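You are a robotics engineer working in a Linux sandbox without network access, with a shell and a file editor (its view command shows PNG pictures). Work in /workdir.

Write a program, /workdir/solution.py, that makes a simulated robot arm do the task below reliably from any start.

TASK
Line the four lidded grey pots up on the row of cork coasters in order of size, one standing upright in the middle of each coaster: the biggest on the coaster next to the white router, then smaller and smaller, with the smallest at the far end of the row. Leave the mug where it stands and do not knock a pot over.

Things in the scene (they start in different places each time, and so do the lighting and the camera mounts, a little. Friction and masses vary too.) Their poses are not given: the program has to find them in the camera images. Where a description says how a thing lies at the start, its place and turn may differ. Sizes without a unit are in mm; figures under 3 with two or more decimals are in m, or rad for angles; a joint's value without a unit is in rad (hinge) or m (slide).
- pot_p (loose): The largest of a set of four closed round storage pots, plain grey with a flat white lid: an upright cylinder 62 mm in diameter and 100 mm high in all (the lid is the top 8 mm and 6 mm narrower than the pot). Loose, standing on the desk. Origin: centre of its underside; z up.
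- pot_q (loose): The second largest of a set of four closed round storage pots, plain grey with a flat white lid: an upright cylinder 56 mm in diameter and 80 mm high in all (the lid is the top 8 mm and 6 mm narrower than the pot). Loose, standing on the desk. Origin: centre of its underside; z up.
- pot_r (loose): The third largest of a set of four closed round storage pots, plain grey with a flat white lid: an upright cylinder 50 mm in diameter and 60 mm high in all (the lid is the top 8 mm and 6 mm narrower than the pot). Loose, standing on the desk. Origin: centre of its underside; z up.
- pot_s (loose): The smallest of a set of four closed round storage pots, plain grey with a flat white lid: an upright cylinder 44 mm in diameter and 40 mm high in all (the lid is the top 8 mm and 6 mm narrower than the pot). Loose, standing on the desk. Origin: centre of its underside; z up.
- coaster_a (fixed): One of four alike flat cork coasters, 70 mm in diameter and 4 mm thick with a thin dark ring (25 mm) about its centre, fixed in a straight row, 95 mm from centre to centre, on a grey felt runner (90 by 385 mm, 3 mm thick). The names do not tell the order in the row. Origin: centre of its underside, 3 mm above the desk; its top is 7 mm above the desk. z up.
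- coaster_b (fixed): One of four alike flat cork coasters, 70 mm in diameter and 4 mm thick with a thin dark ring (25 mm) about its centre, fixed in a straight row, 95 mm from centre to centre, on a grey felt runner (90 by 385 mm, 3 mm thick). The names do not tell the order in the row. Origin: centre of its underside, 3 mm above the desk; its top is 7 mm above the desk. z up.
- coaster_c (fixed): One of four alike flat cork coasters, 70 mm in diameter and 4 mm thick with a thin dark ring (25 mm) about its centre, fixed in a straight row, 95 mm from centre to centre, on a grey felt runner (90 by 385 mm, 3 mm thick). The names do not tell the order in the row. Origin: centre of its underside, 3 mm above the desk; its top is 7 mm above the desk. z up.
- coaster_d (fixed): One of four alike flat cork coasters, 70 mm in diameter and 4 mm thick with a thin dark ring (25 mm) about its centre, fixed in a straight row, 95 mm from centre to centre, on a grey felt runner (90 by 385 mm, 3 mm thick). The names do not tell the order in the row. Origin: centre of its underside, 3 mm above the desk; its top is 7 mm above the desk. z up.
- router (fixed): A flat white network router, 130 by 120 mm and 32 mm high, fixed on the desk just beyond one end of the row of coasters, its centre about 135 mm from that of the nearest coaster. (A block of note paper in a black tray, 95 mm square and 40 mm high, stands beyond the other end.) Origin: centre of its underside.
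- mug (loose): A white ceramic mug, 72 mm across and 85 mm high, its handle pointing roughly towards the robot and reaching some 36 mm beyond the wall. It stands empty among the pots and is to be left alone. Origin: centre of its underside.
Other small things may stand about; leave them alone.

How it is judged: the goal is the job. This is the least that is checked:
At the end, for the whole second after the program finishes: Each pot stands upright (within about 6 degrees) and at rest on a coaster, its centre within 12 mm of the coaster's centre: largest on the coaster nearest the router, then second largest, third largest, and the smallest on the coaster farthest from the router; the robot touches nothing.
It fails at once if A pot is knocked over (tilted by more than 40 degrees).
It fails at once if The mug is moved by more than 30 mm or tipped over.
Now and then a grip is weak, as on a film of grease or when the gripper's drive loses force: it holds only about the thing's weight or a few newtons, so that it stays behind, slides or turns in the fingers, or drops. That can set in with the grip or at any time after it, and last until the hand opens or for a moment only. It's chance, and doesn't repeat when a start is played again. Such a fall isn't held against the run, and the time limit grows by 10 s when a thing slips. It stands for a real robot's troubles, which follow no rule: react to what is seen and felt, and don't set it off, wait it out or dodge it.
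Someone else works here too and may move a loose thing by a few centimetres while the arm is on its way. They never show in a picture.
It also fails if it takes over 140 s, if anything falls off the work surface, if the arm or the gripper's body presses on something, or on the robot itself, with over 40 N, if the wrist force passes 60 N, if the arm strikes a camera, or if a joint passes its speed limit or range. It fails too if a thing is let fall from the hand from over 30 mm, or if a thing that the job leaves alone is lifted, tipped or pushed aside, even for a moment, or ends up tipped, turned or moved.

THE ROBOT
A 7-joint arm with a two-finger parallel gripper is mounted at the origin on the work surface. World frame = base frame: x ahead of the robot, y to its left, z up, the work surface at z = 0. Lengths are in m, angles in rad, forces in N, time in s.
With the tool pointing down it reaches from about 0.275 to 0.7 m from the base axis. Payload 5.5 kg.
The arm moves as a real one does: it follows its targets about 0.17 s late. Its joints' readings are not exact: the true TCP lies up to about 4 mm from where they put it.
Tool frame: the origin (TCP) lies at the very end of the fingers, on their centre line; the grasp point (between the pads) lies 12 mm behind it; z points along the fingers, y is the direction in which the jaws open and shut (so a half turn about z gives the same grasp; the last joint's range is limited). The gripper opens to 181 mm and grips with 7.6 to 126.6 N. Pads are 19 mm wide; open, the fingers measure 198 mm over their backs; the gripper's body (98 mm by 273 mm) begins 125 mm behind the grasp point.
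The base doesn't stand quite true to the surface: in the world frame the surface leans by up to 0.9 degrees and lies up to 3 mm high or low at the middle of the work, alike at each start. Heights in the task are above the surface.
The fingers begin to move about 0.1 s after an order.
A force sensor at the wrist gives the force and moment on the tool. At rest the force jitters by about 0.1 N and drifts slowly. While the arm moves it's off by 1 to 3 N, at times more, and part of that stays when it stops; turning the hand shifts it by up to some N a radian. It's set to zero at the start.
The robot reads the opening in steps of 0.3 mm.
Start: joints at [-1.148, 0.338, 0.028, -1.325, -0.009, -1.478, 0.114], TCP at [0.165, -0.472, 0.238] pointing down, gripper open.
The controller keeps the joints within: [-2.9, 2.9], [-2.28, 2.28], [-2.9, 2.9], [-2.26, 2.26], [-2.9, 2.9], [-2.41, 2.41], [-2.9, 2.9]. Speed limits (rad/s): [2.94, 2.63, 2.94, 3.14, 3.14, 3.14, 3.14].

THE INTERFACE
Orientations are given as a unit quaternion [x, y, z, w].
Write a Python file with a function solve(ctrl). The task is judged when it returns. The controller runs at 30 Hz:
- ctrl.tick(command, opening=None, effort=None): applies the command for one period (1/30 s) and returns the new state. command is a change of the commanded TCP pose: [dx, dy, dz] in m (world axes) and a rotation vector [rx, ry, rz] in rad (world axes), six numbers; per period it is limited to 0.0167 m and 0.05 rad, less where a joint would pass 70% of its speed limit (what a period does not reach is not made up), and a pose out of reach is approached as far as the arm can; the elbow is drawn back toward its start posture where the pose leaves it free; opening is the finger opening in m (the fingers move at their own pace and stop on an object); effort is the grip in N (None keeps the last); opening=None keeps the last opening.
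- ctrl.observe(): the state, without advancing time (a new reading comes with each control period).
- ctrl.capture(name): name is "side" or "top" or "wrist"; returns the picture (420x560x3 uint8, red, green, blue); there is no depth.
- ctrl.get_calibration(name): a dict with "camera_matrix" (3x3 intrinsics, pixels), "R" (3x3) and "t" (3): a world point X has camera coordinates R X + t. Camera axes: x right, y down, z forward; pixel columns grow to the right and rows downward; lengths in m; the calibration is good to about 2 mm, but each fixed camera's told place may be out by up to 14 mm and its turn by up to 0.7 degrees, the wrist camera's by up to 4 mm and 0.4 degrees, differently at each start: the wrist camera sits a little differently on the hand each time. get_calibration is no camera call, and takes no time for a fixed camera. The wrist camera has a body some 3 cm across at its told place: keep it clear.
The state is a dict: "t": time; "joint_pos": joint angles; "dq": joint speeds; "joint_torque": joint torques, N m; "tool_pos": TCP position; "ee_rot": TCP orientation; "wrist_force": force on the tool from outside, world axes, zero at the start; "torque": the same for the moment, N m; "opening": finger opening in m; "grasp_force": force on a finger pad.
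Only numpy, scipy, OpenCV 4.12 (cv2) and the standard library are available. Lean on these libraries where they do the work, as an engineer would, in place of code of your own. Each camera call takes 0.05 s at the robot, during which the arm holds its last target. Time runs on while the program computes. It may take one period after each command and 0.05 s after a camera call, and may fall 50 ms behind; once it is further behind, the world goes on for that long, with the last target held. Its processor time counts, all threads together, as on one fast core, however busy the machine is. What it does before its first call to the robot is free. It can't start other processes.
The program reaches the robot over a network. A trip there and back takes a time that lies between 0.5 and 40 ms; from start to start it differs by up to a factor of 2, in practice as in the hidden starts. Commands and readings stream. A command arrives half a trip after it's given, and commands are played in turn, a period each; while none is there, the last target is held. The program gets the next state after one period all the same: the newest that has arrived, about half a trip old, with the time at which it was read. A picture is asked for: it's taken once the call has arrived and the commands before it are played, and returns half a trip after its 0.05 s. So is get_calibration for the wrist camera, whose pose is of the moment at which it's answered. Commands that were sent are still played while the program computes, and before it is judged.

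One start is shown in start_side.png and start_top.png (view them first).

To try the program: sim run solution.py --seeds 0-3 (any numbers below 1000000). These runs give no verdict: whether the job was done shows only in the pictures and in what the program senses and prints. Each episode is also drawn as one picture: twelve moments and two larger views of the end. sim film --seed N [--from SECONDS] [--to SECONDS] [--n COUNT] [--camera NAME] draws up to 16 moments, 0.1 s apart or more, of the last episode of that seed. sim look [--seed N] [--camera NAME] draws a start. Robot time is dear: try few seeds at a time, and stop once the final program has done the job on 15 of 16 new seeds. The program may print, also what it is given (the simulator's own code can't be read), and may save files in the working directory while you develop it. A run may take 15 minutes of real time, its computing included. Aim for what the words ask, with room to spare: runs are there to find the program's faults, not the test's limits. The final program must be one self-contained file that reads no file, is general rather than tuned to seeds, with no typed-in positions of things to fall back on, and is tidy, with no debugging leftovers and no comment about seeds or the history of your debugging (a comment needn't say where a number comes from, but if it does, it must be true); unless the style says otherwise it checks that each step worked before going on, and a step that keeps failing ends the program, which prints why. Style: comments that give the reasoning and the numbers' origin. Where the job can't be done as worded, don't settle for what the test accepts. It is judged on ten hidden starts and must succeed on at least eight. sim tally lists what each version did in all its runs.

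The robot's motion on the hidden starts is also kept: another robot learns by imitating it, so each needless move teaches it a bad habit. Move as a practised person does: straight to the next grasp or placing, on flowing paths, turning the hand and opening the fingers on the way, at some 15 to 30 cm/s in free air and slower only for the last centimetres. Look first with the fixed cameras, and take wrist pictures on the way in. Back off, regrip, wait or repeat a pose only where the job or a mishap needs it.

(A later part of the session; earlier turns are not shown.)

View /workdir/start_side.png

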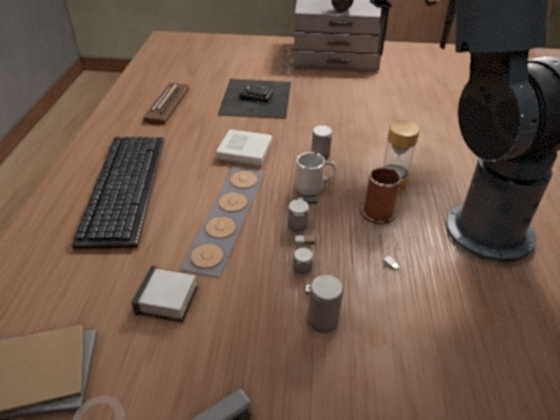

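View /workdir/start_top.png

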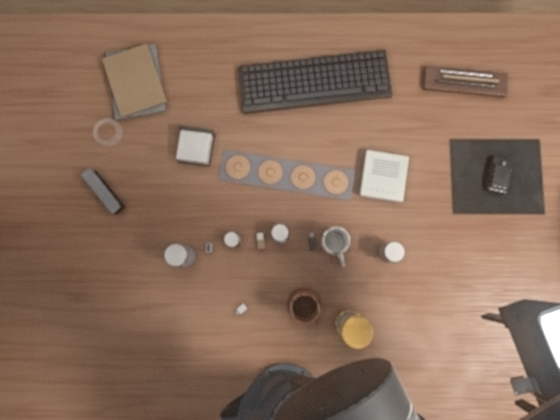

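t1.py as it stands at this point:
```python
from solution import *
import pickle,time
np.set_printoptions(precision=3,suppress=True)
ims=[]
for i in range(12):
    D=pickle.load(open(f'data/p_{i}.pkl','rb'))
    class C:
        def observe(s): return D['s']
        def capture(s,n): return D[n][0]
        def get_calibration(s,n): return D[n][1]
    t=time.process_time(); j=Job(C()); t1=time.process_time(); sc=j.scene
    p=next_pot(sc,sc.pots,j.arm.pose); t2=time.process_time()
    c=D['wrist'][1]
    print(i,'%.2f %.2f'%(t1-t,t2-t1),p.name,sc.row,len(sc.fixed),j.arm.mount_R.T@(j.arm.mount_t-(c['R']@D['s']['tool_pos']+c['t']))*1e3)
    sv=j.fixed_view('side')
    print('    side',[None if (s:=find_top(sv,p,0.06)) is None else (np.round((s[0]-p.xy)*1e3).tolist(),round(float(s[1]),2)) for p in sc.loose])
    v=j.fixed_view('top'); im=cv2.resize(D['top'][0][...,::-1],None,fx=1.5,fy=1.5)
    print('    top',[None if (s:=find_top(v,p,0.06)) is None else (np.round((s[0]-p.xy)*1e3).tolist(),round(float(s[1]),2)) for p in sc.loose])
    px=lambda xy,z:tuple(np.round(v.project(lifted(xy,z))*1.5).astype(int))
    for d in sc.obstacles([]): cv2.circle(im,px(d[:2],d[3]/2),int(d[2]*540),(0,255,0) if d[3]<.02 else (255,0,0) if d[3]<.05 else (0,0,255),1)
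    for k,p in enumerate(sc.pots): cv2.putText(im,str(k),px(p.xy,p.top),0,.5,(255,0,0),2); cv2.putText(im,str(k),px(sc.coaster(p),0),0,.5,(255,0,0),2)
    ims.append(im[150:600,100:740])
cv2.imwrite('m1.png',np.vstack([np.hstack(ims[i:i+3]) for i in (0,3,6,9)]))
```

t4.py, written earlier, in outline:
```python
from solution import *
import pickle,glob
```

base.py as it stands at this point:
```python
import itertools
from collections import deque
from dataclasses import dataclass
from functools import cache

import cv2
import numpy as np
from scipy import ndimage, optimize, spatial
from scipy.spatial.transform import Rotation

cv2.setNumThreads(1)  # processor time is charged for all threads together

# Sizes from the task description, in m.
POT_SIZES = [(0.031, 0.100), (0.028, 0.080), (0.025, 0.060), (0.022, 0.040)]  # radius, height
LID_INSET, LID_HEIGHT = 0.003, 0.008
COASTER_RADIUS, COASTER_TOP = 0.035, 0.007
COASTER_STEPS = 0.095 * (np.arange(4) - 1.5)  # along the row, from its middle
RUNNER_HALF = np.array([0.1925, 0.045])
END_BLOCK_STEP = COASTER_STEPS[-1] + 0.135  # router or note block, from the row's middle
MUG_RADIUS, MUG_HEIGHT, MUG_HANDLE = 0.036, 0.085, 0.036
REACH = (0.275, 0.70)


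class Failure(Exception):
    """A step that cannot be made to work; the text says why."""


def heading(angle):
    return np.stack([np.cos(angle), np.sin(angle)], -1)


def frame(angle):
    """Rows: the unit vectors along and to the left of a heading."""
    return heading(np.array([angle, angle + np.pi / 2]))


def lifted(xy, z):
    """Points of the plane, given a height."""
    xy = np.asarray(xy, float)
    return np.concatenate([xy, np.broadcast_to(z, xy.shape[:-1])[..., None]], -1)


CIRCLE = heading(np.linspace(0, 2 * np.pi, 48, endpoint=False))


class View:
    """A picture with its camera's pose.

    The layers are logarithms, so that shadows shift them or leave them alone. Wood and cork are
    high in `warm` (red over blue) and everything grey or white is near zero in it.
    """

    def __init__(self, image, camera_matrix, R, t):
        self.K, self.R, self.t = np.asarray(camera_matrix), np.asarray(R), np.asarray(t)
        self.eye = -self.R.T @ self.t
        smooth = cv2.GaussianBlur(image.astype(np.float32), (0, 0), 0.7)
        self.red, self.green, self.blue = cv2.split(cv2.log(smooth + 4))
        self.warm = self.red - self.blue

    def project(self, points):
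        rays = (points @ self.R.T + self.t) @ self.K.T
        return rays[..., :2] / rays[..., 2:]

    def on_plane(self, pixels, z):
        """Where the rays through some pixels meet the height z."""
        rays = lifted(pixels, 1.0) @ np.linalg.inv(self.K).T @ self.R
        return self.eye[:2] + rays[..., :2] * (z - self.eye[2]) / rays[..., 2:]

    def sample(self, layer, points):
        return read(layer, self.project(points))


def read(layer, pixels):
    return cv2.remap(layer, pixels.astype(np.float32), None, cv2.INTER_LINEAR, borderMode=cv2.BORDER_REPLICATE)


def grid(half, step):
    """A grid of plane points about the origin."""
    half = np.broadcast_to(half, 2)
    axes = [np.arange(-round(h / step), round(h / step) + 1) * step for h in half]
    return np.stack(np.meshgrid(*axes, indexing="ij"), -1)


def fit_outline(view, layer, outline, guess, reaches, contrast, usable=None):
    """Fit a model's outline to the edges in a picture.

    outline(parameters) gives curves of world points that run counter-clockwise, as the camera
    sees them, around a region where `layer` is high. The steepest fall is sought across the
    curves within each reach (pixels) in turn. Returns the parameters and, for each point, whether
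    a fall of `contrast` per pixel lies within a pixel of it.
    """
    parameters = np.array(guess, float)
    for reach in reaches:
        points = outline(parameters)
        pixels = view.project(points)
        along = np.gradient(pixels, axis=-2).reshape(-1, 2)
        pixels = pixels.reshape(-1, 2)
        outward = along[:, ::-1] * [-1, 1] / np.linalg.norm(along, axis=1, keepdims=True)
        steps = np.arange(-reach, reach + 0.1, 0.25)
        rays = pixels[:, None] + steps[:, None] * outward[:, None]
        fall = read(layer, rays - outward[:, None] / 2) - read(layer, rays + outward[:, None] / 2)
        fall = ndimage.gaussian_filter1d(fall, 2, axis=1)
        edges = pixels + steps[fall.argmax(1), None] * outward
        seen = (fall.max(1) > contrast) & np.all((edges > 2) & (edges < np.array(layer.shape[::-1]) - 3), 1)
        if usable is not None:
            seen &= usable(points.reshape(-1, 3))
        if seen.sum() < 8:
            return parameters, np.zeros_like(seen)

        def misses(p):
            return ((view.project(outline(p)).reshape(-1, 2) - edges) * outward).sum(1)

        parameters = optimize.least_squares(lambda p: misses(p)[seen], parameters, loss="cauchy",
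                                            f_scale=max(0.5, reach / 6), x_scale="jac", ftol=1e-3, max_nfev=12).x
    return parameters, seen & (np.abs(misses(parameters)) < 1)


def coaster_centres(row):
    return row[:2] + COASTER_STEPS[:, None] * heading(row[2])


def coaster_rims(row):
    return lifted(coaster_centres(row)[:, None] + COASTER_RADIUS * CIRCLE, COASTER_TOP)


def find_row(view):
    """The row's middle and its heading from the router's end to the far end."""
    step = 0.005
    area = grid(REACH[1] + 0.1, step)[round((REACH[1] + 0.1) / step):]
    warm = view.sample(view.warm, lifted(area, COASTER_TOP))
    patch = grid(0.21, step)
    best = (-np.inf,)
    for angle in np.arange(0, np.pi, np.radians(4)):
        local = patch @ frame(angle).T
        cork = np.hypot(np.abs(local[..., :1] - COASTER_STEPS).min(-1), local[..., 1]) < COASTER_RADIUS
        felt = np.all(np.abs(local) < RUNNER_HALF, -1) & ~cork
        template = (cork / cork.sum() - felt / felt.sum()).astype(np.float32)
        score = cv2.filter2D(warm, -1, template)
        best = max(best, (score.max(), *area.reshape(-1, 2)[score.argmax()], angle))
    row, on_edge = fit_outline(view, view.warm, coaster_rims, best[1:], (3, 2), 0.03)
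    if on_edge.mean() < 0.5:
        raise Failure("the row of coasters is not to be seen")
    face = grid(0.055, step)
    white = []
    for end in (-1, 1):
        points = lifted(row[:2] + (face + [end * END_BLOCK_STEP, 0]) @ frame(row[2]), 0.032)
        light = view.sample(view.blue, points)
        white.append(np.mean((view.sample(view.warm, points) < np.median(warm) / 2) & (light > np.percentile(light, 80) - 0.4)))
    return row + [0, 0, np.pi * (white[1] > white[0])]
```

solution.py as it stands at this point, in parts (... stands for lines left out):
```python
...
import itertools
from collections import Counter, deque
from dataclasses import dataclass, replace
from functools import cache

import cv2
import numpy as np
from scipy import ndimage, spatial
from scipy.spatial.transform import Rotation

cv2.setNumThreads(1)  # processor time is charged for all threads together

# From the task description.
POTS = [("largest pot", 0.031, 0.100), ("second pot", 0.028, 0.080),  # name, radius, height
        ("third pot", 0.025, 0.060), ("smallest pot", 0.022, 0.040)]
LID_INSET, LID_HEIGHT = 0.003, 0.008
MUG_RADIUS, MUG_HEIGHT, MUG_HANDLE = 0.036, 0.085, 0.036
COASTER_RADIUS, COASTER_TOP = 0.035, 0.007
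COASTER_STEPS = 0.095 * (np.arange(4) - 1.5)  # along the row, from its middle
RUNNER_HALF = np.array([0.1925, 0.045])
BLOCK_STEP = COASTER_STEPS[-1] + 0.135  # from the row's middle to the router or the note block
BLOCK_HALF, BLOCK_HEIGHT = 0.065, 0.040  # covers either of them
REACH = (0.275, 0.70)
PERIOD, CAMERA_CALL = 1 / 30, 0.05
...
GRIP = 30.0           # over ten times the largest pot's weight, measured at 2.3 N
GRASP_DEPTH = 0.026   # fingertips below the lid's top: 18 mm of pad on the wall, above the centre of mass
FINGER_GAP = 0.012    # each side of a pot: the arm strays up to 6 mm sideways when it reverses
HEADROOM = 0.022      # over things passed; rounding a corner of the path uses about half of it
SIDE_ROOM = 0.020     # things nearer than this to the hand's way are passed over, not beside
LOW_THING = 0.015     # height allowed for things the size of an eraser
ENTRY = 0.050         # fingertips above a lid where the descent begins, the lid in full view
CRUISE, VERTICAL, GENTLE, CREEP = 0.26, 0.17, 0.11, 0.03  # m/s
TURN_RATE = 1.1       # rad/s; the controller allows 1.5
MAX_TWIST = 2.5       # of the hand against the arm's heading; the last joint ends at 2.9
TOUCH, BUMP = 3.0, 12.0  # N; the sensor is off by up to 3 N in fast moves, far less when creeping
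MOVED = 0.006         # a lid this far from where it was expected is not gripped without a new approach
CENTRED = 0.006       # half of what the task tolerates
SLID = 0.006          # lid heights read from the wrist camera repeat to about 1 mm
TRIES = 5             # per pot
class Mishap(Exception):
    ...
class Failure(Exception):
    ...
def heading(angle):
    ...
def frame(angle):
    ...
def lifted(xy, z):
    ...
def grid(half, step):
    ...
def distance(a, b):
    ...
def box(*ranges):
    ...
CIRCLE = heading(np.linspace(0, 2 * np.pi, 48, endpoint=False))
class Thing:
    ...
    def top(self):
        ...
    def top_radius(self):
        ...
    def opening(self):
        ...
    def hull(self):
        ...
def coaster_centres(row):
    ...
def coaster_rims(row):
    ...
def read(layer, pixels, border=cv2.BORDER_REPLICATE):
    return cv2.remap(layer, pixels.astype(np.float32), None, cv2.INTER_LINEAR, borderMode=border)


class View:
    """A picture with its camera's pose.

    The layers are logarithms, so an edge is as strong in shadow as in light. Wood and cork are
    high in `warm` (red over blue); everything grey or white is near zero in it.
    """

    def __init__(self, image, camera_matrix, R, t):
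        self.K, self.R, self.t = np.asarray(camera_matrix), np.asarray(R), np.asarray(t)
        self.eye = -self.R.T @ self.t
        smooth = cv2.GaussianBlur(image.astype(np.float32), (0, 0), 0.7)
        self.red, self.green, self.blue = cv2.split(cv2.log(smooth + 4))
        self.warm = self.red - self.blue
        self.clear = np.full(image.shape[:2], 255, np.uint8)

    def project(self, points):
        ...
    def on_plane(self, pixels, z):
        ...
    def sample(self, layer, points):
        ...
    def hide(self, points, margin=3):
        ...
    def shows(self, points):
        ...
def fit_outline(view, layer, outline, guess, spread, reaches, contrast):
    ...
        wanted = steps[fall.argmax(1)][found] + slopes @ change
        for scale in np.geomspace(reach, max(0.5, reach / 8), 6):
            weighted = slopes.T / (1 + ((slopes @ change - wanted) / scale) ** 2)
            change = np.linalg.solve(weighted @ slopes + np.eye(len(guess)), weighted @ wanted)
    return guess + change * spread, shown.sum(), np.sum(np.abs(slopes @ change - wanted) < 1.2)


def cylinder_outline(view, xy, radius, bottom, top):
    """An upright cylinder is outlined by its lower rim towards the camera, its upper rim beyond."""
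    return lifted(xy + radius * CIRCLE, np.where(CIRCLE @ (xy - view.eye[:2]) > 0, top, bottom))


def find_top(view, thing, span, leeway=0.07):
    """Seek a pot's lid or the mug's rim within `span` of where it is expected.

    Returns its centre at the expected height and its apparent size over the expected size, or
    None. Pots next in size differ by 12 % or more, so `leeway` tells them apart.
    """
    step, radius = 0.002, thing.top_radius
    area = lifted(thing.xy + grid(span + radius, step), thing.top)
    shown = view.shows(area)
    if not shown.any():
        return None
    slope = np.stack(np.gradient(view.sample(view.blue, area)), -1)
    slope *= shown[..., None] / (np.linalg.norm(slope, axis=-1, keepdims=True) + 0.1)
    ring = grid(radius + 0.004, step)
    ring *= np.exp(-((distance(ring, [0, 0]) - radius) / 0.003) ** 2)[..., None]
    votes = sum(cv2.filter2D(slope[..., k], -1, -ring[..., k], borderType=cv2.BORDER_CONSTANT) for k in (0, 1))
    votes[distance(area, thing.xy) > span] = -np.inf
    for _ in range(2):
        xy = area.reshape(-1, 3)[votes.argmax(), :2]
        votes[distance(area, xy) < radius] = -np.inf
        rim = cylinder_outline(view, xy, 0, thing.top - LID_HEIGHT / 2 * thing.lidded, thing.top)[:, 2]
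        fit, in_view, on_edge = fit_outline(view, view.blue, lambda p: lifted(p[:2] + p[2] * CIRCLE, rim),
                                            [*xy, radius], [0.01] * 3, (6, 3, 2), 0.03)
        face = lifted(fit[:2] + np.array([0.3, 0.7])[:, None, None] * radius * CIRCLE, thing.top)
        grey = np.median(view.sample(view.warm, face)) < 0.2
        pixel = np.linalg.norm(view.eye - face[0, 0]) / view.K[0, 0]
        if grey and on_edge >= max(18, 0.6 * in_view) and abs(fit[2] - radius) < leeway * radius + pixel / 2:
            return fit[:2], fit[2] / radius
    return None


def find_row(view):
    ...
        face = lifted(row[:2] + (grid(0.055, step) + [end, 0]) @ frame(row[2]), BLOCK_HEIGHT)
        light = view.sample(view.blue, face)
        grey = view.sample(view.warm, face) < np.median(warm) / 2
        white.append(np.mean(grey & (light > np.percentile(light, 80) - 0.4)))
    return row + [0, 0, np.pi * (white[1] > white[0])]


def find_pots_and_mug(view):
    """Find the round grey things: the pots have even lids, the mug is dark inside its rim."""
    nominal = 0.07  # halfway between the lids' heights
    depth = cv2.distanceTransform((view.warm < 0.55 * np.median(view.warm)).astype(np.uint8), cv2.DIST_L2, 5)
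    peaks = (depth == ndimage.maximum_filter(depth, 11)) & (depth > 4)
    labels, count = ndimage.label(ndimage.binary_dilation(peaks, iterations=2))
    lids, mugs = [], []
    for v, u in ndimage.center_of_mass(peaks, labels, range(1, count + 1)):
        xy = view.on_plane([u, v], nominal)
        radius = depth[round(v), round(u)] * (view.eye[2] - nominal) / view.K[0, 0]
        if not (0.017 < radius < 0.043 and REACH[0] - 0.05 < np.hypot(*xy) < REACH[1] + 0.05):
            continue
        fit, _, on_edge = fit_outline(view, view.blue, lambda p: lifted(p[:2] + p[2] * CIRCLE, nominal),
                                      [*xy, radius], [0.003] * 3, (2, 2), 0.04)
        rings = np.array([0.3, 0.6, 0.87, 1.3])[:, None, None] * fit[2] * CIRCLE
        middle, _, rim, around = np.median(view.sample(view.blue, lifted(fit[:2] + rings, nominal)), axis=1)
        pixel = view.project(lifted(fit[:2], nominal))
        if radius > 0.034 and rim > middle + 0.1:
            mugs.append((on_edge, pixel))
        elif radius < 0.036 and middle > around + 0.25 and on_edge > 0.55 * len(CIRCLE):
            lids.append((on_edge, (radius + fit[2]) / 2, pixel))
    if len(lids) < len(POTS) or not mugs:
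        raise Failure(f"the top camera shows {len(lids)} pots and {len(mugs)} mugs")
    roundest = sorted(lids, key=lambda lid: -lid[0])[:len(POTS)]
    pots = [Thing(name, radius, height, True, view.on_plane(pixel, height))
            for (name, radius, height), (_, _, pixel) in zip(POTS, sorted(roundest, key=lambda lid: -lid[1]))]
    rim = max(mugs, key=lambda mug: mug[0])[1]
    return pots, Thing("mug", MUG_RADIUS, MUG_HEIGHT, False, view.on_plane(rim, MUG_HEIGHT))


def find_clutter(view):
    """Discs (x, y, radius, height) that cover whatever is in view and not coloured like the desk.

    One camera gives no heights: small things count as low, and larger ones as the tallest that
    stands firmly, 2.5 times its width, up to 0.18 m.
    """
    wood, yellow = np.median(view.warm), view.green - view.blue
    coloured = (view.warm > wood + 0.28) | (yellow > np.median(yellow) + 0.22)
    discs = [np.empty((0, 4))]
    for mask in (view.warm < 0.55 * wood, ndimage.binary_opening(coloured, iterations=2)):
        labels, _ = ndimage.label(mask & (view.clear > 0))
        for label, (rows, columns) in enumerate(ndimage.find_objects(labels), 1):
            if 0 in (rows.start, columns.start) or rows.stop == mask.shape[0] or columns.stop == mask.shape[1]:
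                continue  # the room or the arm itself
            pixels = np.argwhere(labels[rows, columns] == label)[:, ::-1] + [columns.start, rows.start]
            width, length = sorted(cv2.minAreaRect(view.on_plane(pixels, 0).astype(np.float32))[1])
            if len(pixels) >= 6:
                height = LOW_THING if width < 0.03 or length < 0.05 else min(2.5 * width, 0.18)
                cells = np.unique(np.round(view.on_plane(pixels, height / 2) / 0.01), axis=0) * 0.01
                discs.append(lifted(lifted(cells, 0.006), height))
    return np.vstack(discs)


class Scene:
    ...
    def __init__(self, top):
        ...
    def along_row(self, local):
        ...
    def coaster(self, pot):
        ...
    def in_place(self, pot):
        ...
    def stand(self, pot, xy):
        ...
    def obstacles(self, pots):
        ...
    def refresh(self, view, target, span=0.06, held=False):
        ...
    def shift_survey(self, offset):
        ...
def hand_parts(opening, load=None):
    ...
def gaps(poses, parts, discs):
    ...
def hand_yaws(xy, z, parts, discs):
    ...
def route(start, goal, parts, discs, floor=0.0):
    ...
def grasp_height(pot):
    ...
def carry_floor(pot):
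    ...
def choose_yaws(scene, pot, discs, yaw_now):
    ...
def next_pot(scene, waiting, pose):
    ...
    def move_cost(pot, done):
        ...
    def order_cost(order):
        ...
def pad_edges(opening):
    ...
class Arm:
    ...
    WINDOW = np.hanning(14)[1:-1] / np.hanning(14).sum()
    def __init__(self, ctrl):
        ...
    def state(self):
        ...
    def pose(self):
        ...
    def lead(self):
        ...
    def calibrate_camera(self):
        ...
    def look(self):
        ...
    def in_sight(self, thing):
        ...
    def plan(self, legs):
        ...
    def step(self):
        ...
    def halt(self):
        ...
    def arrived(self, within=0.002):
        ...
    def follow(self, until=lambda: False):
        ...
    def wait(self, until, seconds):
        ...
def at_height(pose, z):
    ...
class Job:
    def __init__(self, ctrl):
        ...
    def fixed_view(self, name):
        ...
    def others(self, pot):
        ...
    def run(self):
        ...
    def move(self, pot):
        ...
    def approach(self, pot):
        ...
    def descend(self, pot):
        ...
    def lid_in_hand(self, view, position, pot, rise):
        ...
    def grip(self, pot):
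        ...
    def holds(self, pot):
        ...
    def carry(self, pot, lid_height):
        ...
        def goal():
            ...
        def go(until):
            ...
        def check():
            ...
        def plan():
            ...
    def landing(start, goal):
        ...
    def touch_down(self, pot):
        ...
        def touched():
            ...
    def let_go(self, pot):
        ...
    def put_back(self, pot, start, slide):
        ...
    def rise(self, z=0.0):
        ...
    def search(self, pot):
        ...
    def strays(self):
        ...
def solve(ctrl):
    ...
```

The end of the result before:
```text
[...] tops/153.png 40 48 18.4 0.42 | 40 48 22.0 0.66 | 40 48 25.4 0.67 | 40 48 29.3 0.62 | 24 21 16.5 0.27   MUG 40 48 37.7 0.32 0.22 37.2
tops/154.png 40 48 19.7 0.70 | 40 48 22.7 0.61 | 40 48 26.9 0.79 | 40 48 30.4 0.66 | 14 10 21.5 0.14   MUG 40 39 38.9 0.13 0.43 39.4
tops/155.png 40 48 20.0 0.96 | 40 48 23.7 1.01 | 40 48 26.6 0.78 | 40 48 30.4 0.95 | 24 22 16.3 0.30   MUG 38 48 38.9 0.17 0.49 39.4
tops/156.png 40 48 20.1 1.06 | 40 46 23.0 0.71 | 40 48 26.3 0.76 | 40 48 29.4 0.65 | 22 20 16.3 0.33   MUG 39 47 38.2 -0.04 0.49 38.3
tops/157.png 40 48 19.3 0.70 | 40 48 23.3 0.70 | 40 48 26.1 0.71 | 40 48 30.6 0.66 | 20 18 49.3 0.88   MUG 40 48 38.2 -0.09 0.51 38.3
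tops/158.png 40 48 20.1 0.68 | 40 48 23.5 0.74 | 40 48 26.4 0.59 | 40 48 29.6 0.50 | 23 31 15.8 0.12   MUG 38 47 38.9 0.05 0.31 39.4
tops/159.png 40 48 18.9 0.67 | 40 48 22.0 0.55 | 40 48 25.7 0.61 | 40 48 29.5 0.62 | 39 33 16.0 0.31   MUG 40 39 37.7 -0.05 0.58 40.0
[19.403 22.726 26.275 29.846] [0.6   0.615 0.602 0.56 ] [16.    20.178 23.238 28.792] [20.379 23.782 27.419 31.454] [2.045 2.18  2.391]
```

```bash
cd /workdir; python3 - <<'E'
s=open('solution.py').read()
a=s.index('def find_pots_and_mug'); b=s.index('def find_clutter')
s=s[:a]+'''def find_pots_and_mug(view):
    """Find the round grey things, and tell them apart by the size of their tops."""
    things = [Thing(*pot, True, None) for pot in POTS] + [Thing("mug", MUG_RADIUS, MUG_HEIGHT, False, None)]
    z = np.mean([thing.height for thing in things])
    # Radii as they appear on the plane z. Blur adds about 1 mm, the lip of the mug a little more.
    expected = np.array([(thing.top_radius + 0.001) * (view.eye[2] - z) / (view.eye[2] - thing.height)
                         for thing in things])
    lidded = np.array([thing.lidded for thing in things])
    depth = cv2.distanceTransform((view.warm < 0.6 * np.median(view.warm)).astype(np.uint8), cv2.DIST_L2, 5)
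    peaks = (depth == ndimage.maximum_filter(depth, 11)) & (depth > 4)
    labels, count = ndimage.label(ndimage.binary_dilation(peaks, iterations=2))
    pixels, costs = [], []
    for v, u in ndimage.center_of_mass(peaks, labels, range(1, count + 1)):
        xy = view.on_plane([u, v], z)
        radius = depth[round(v), round(u)] * (view.eye[2] - z) / view.K[0, 0]
        if not (0.016 < radius < 0.045 and REACH[0] - 0.05 < np.hypot(*xy) < REACH[1] + 0.05):
            continue
        # Only the far side: on the near side a sunlit wall can be as bright as the lid.
        arc = heading(np.arctan2(*(xy - view.eye[:2])[::-1]) + np.linspace(-2, 2, 40))
        fit, _, on_edge = fit_outline(view, view.light, lambda p: lifted(p[:2] + p[2] * arc, z),
                                      [*xy, radius], [0.005] * 3, (4, 3, 2), 0.02)
        rings = np.array([0.3, 0.9, 1.3])[:, None, None] * fit[2] * CIRCLE
        middle, rim, around = np.median(view.sample(view.blue, lifted(fit[:2] + rings, z)), axis=1)
        # A lid is brighter than the desk; the mug is darker inside than at its rim.
        unlike = np.where(lidded, middle < around + 0.25, middle > rim - 0.05)
        costs.append(np.abs(fit[2] - expected) / 0.001 + (len(arc) - on_edge) / 3 + 5 * unlike)
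        pixels.append(view.project(lifted(fit[:2], z)))
    costs = np.reshape(costs, (-1, len(things)))
    for candidate, k in zip(*optimize.linear_sum_assignment(costs)):
        if costs[candidate, k] < 8:
            things[k].xy = view.on_plane(pixels[candidate], things[k].height)
    if missing := [thing.name for thing in things if thing.xy is None]:
        raise Failure(f"the top camera does not show the {' or the '.join(missing)}")
    return things[:-1], things[-1]


'''+s[b:]
s=s.replace("import ndimage, spatial","import ndimage, optimize, spatial")
s=s.replace("        self.warm = self.red - self.blue\n","        self.warm = self.red - self.blue\n        self.light = smooth[..., 2] / 255\n")
s=s.replace("""    The layers are logarithms, so an edge is as strong in shadow as in light. Wood and cork are
    high in `warm` (red over blue); everything grey or white is near zero in it.
""","""    The colour layers are logarithms, so an edge is as strong in shadow as in light. Wood and cork
    are high in `warm` (red over blue); everything grey or white is near zero in it. `light` is
    plain blue, in which blur does not shift a white lid's edge.
""")
s=s.replace("""fit_outline(view, view.blue, lambda p: lifted(p[:2] + p[2] * CIRCLE, rim),
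                                            [*xy, radius], [0.01] * 3, (6, 3, 2), 0.03)""","""fit_outline(view, view.light, lambda p: lifted(p[:2] + p[2] * CIRCLE, rim),
                                            [*xy, radius], [0.01] * 3, (6, 3, 2), 0.012)""")
a=s.index('def cylinder_outline'); b=s.index('def find_top')
s=s[:a]+s[b:]
s=s.replace("""        rim = cylinder_outline(view, xy, 0, thing.top - LID_HEIGHT / 2 * thing.lidded, thing.top)[:, 2]
""","""        # Towards the camera the lid's side shows too, so there the edge is its top's or its foot's.
        rim = thing.top - LID_HEIGHT / 2 * thing.lidded * (CIRCLE @ (xy - view.eye[:2]) < 0)
""")
open('solution.py','w').write(s)
E
python3 t1.py; cat > t6.py <<'E'
from t4 import *
for name,im,cal in views():
    try:
        sc=Scene(View(im,**cal)); 
        tall=sc.fixed[sc.fixed[:,3]>.05]
        print(name,'%.3f'%np.hypot(*coaster_centres(sc.row).T).max(),'%.3f'%min(distance(tall,p.xy).min() for p in sc.pots),'%.3f'%min(distance(a.xy,b.xy)-a.radius-b.radius for a,b in itertools.combinations(sc.loose,2)),end=' || ')
    except Failure as e: print('\n',name,e)
E
python3 t6.py
```

View /workdir/m1.png

```text
0 0.15 0.08 second pot [0.619 0.082 4.928] 353 [-1.277 -3.379 -1.772]
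    side [([8.0, -11.0], 0.97), ([6.0, -17.0], 1.0), ([7.0, -18.0], 0.99), ([7.0, -13.0], 0.98), ([10.0, -7.0], 1.01)]
    top [([-0.0, 0.0], 1.01), ([0.0, -1.0], 1.04), ([0.0, -1.0], 1.03), ([-1.0, -0.0], 1.05), ([-0.0, -0.0], 1.04)]
1 0.13 0.08 third pot [ 0.613 -0.07   1.405] 319 [-2.755  0.216 -1.184]
    side [([5.0, 21.0], 0.95), ([5.0, 21.0], 0.98), ([9.0, 27.0], 0.93), ([2.0, 18.0], 0.95), ([4.0, 24.0], 1.06)]
    top [([0.0, 1.0], 1.02), ([0.0, 0.0], 1.05), ([-0.0, -0.0], 1.01), ([0.0, 0.0], 1.04), ([-0.0, 0.0], 1.06)]
2 0.13 0.07 smallest pot [ 0.623 -0.075  4.767] 236 [ 0.507 -0.803 -3.182]
    side [([1.0, 11.0], 0.96), ([-2.0, -4.0], 0.96), ([1.0, 16.0], 0.96), ([-3.0, -5.0], 0.92), ([-1.0, 5.0], 1.09)]
    top [([1.0, 1.0], 1.04), ([0.0, -0.0], 1.03), ([0.0, 1.0], 1.01), ([-0.0, -0.0], 1.03), ([-0.0, 0.0], 1.05)]
3 0.12 0.07 smallest pot [ 0.638 -0.027  4.491] 271 [-1.814 -0.002 -2.411]
    side [([-10.0, 18.0], 0.94), ([-12.0, 16.0], 0.95), ([-13.0, 13.0], 0.94), ([-8.0, 19.0], 0.91), ([-9.0, 21.0], 1.05)]
    top [([1.0, -0.0], 1.04), ([0.0, 1.0], 1.04), ([0.0, 1.0], 1.01), ([-0.0, 0.0], 1.02), ([-0.0, 0.0], 1.06)]
4 0.15 0.08 largest pot [ 0.578 -0.006  1.696] 350 [ 1.374 -0.553  1.636]
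    side [([15.0, 9.0], 0.93), ([14.0, 11.0], 0.92), ([9.0, 10.0], 0.96), ([14.0, 9.0], 0.9), ([8.0, 12.0], 1.0)]
    top [([-0.0, 0.0], 1.0), ([0.0, 0.0], 1.02), ([1.0, 1.0], 1.01), ([0.0, -0.0], 1.01), None]
5 0.13 0.08 third pot [ 0.656 -0.044  4.888] 314 [ 3.518  0.425 -0.185]
    side [([1.0, 7.0], 0.96), ([4.0, 6.0], 0.97), None, ([-3.0, 10.0], 0.95), ([5.0, 6.0], 1.06)]
    top [([0.0, 0.0], 1.01), ([-0.0, -0.0], 1.03), ([0.0, -0.0], 0.99), ([0.0, 0.0], 1.0), ([-0.0, 0.0], 1.04)]
6 0.12 0.07 third pot [0.598 0.03  1.418] 300 [-0.041  0.342 -4.213]
    side [([1.0, 9.0], 0.99), ([5.0, 14.0], 0.98), ([-1.0, 8.0], 0.96), ([6.0, 18.0], 0.98), ([6.0, 22.0], 1.02)]
    top [([-0.0, -0.0], 1.02), ([1.0, 1.0], 1.03), ([-0.0, -1.0], 1.02), ([0.0, 1.0], 1.05), None]
7 0.11 0.05 second pot [ 0.689 -0.049  4.717] 178 [ 0.012 -1.454 -2.59 ]
    side [([8.0, 9.0], 0.96), ([8.0, 4.0], 0.97), ([7.0, 16.0], 0.96), ([7.0, 6.0], 0.9), ([7.0, 14.0], 1.04)]
    top [([0.0, 0.0], 1.03), ([0.0, -0.0], 1.02), ([0.0, 1.0], 1.03), ([0.0, -0.0], 1.03), ([-0.0, -1.0], 1.05)]
8 0.12 0.08 largest pot [0.607 0.038 5.024] 263 [-0.686 -1.804 -2.185]
    side [([-9.0, -17.0], 0.99), ([-7.0, -10.0], 0.97), ([-8.0, -6.0], 0.97), ([-8.0, -4.0], 0.96), None]
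    top [([-0.0, -0.0], 1.02), ([1.0, 0.0], 1.04), ([0.0, 1.0], 1.02), ([-0.0, 1.0], 1.03), ([0.0, -0.0], 1.06)]
9 0.13 0.07 largest pot [ 0.551 -0.11   1.544] 298 [-1.642 -3.489  0.675]
    side [([5.0, 22.0], 0.93), ([2.0, 23.0], 0.93), ([0.0, 23.0], 0.93), ([0.0, 22.0], 0.94), ([-0.0, 25.0], 1.0)]
    top [([0.0, -0.0], 0.99), ([0.0, 0.0], 1.02), ([-0.0, -0.0], 1.04), ([0.0, -0.0], 1.01), None]
10 0.12 0.07 third pot [ 0.653 -0.02   4.834] 284 [ 0.741  1.168 -2.213]
    side [([-10.0, 28.0], 0.93), ([-7.0, 31.0], 0.9), ([-2.0, 37.0], 0.9), ([-6.0, 32.0], 0.92), ([-10.0, 25.0], 0.98)]
    top [([0.0, 1.0], 1.01), ([-0.0, 0.0], 1.03), ([-0.0, 0.0], 1.02), ([0.0, -0.0], 1.04), None]
11 0.17 0.09 second pot [0.538 0.073 4.87 ] 341 [-2.619  1.238 -0.006]
    side [([29.0, -2.0], 0.98), ([31.0, -12.0], 0.98), ([31.0, -9.0], 0.97), ([28.0, 1.0], 0.96), ([30.0, -5.0], 1.06)]
    top [([0.0, 1.0], 1.02), ([-0.0, -0.0], 1.02), ([0.0, -0.0], 1.03), ([-0.0, 1.0], 1.02), ([-0.0, -0.0], 1.05)]
0 0.652 0.163 0.056 || 1 0.641 0.173 0.072 || 2 0.667 0.166 0.070 || 3 0.679 0.145 0.076 || 4 0.613 0.167 0.062 || 5 0.705 0.122 0.068 || 6 0.643 0.182 0.037 || 7 0.716 0.263 0.068 || 8 0.658 0.197 0.078 || 9 0.602 0.133 0.054 || 10 0.689 0.169 0.086 || 11 0.565 0.184 0.065 || tops/100.png 0.647 0.174 0.040 || tops/101.png 0.698 0.114 0.055 || tops/102.png 0.623 0.142 0.056 || tops/103.png 0.705 0.161 0.061 || tops/104.png 0.691 0.175 0.037 || tops/105.png 0.686 0.140 0.047 || tops/106.png 0.620 0.168 0.031 || tops/107.png 0.628 0.225 0.041 || tops/108.png 0.667 0.222 0.058 || tops/109.png 0.658 0.181 0.032 || tops/110.png 0.671 0.169 0.030 || tops/111.png 0.540 0.159 0.045 || tops/112.png 0.597 0.169 0.032 || tops/113.png 0.638 0.167 0.061 || tops/114.png 0.692 0.147 0.033 || tops/115.png 0.714 0.226 0.051 || tops/116.png 0.665 0.165 0.050 || tops/117.png 0.646 0.159 0.036 || tops/118.png 0.692 0.181 0.077 || tops/119.png 0.686 0.193 0.097 || tops/120.png 0.587 0.116 0.067 || tops/121.png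 0.610 0.174 0.047 || tops/122.png 0.713 0.203 0.066 || tops/123.png 0.662 0.173 0.061 || tops/124.png 0.674 0.165 0.079 || tops/125.png 0.610 0.170 0.034 || tops/126.png 0.701 0.173 0.058 || tops/127.png 0.680 0.160 0.034 || tops/128.png 0.644 0.201 0.063 || tops/129.png 0.653 0.189 0.077 || tops/130.png 0.625 0.224 0.033 || tops/131.png 0.679 0.164 0.050 || tops/132.png 0.558 0.161 0.040 || tops/133.png 0.641 0.067 0.091 || tops/134.png 0.710 0.149 0.040 || tops/135.png 0.591 0.189 0.031 || tops/136.png 0.574 0.184 0.041 || tops/137.png 0.695 0.180 0.057 || tops/138.png 0.695 0.073 0.029 || tops/139.png 0.696 0.176 0.050 || tops/140.png 0.692 0.190 0.059 || tops/141.png 0.609 0.216 0.047 || tops/142.png 0.702 0.069 0.101 || tops/143.png 0.689 0.135 0.066 || tops/144.png 0.650 0.192 0.073 || tops/145.png 0.632 0.145 0.086 || tops/146.png 0.600 0.198 0.035 || tops/147.png 0.650 0.143 0.032 || tops/148.png 0.642 0.174 0.034 || tops/149.png 0.648 0.156 0.041 || tops/150.png 0.691 0.178 0.035 || tops/151.png 0.670 0.159 0.052 || tops/152.png 0.656 0.168 0.037 || tops/153.png 0.635 0.194 0.061 || tops/154.png 0.706 0.178 0.038 || tops/155.png 0.621 0.198 0.068 || tops/156.png 0.671 0.120 0.046 || tops/157.png 0.675 0.211 0.038 || tops/158.png 0.578 0.185 0.032 || tops/159.png 0.671 0.107 0.071 ||
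```

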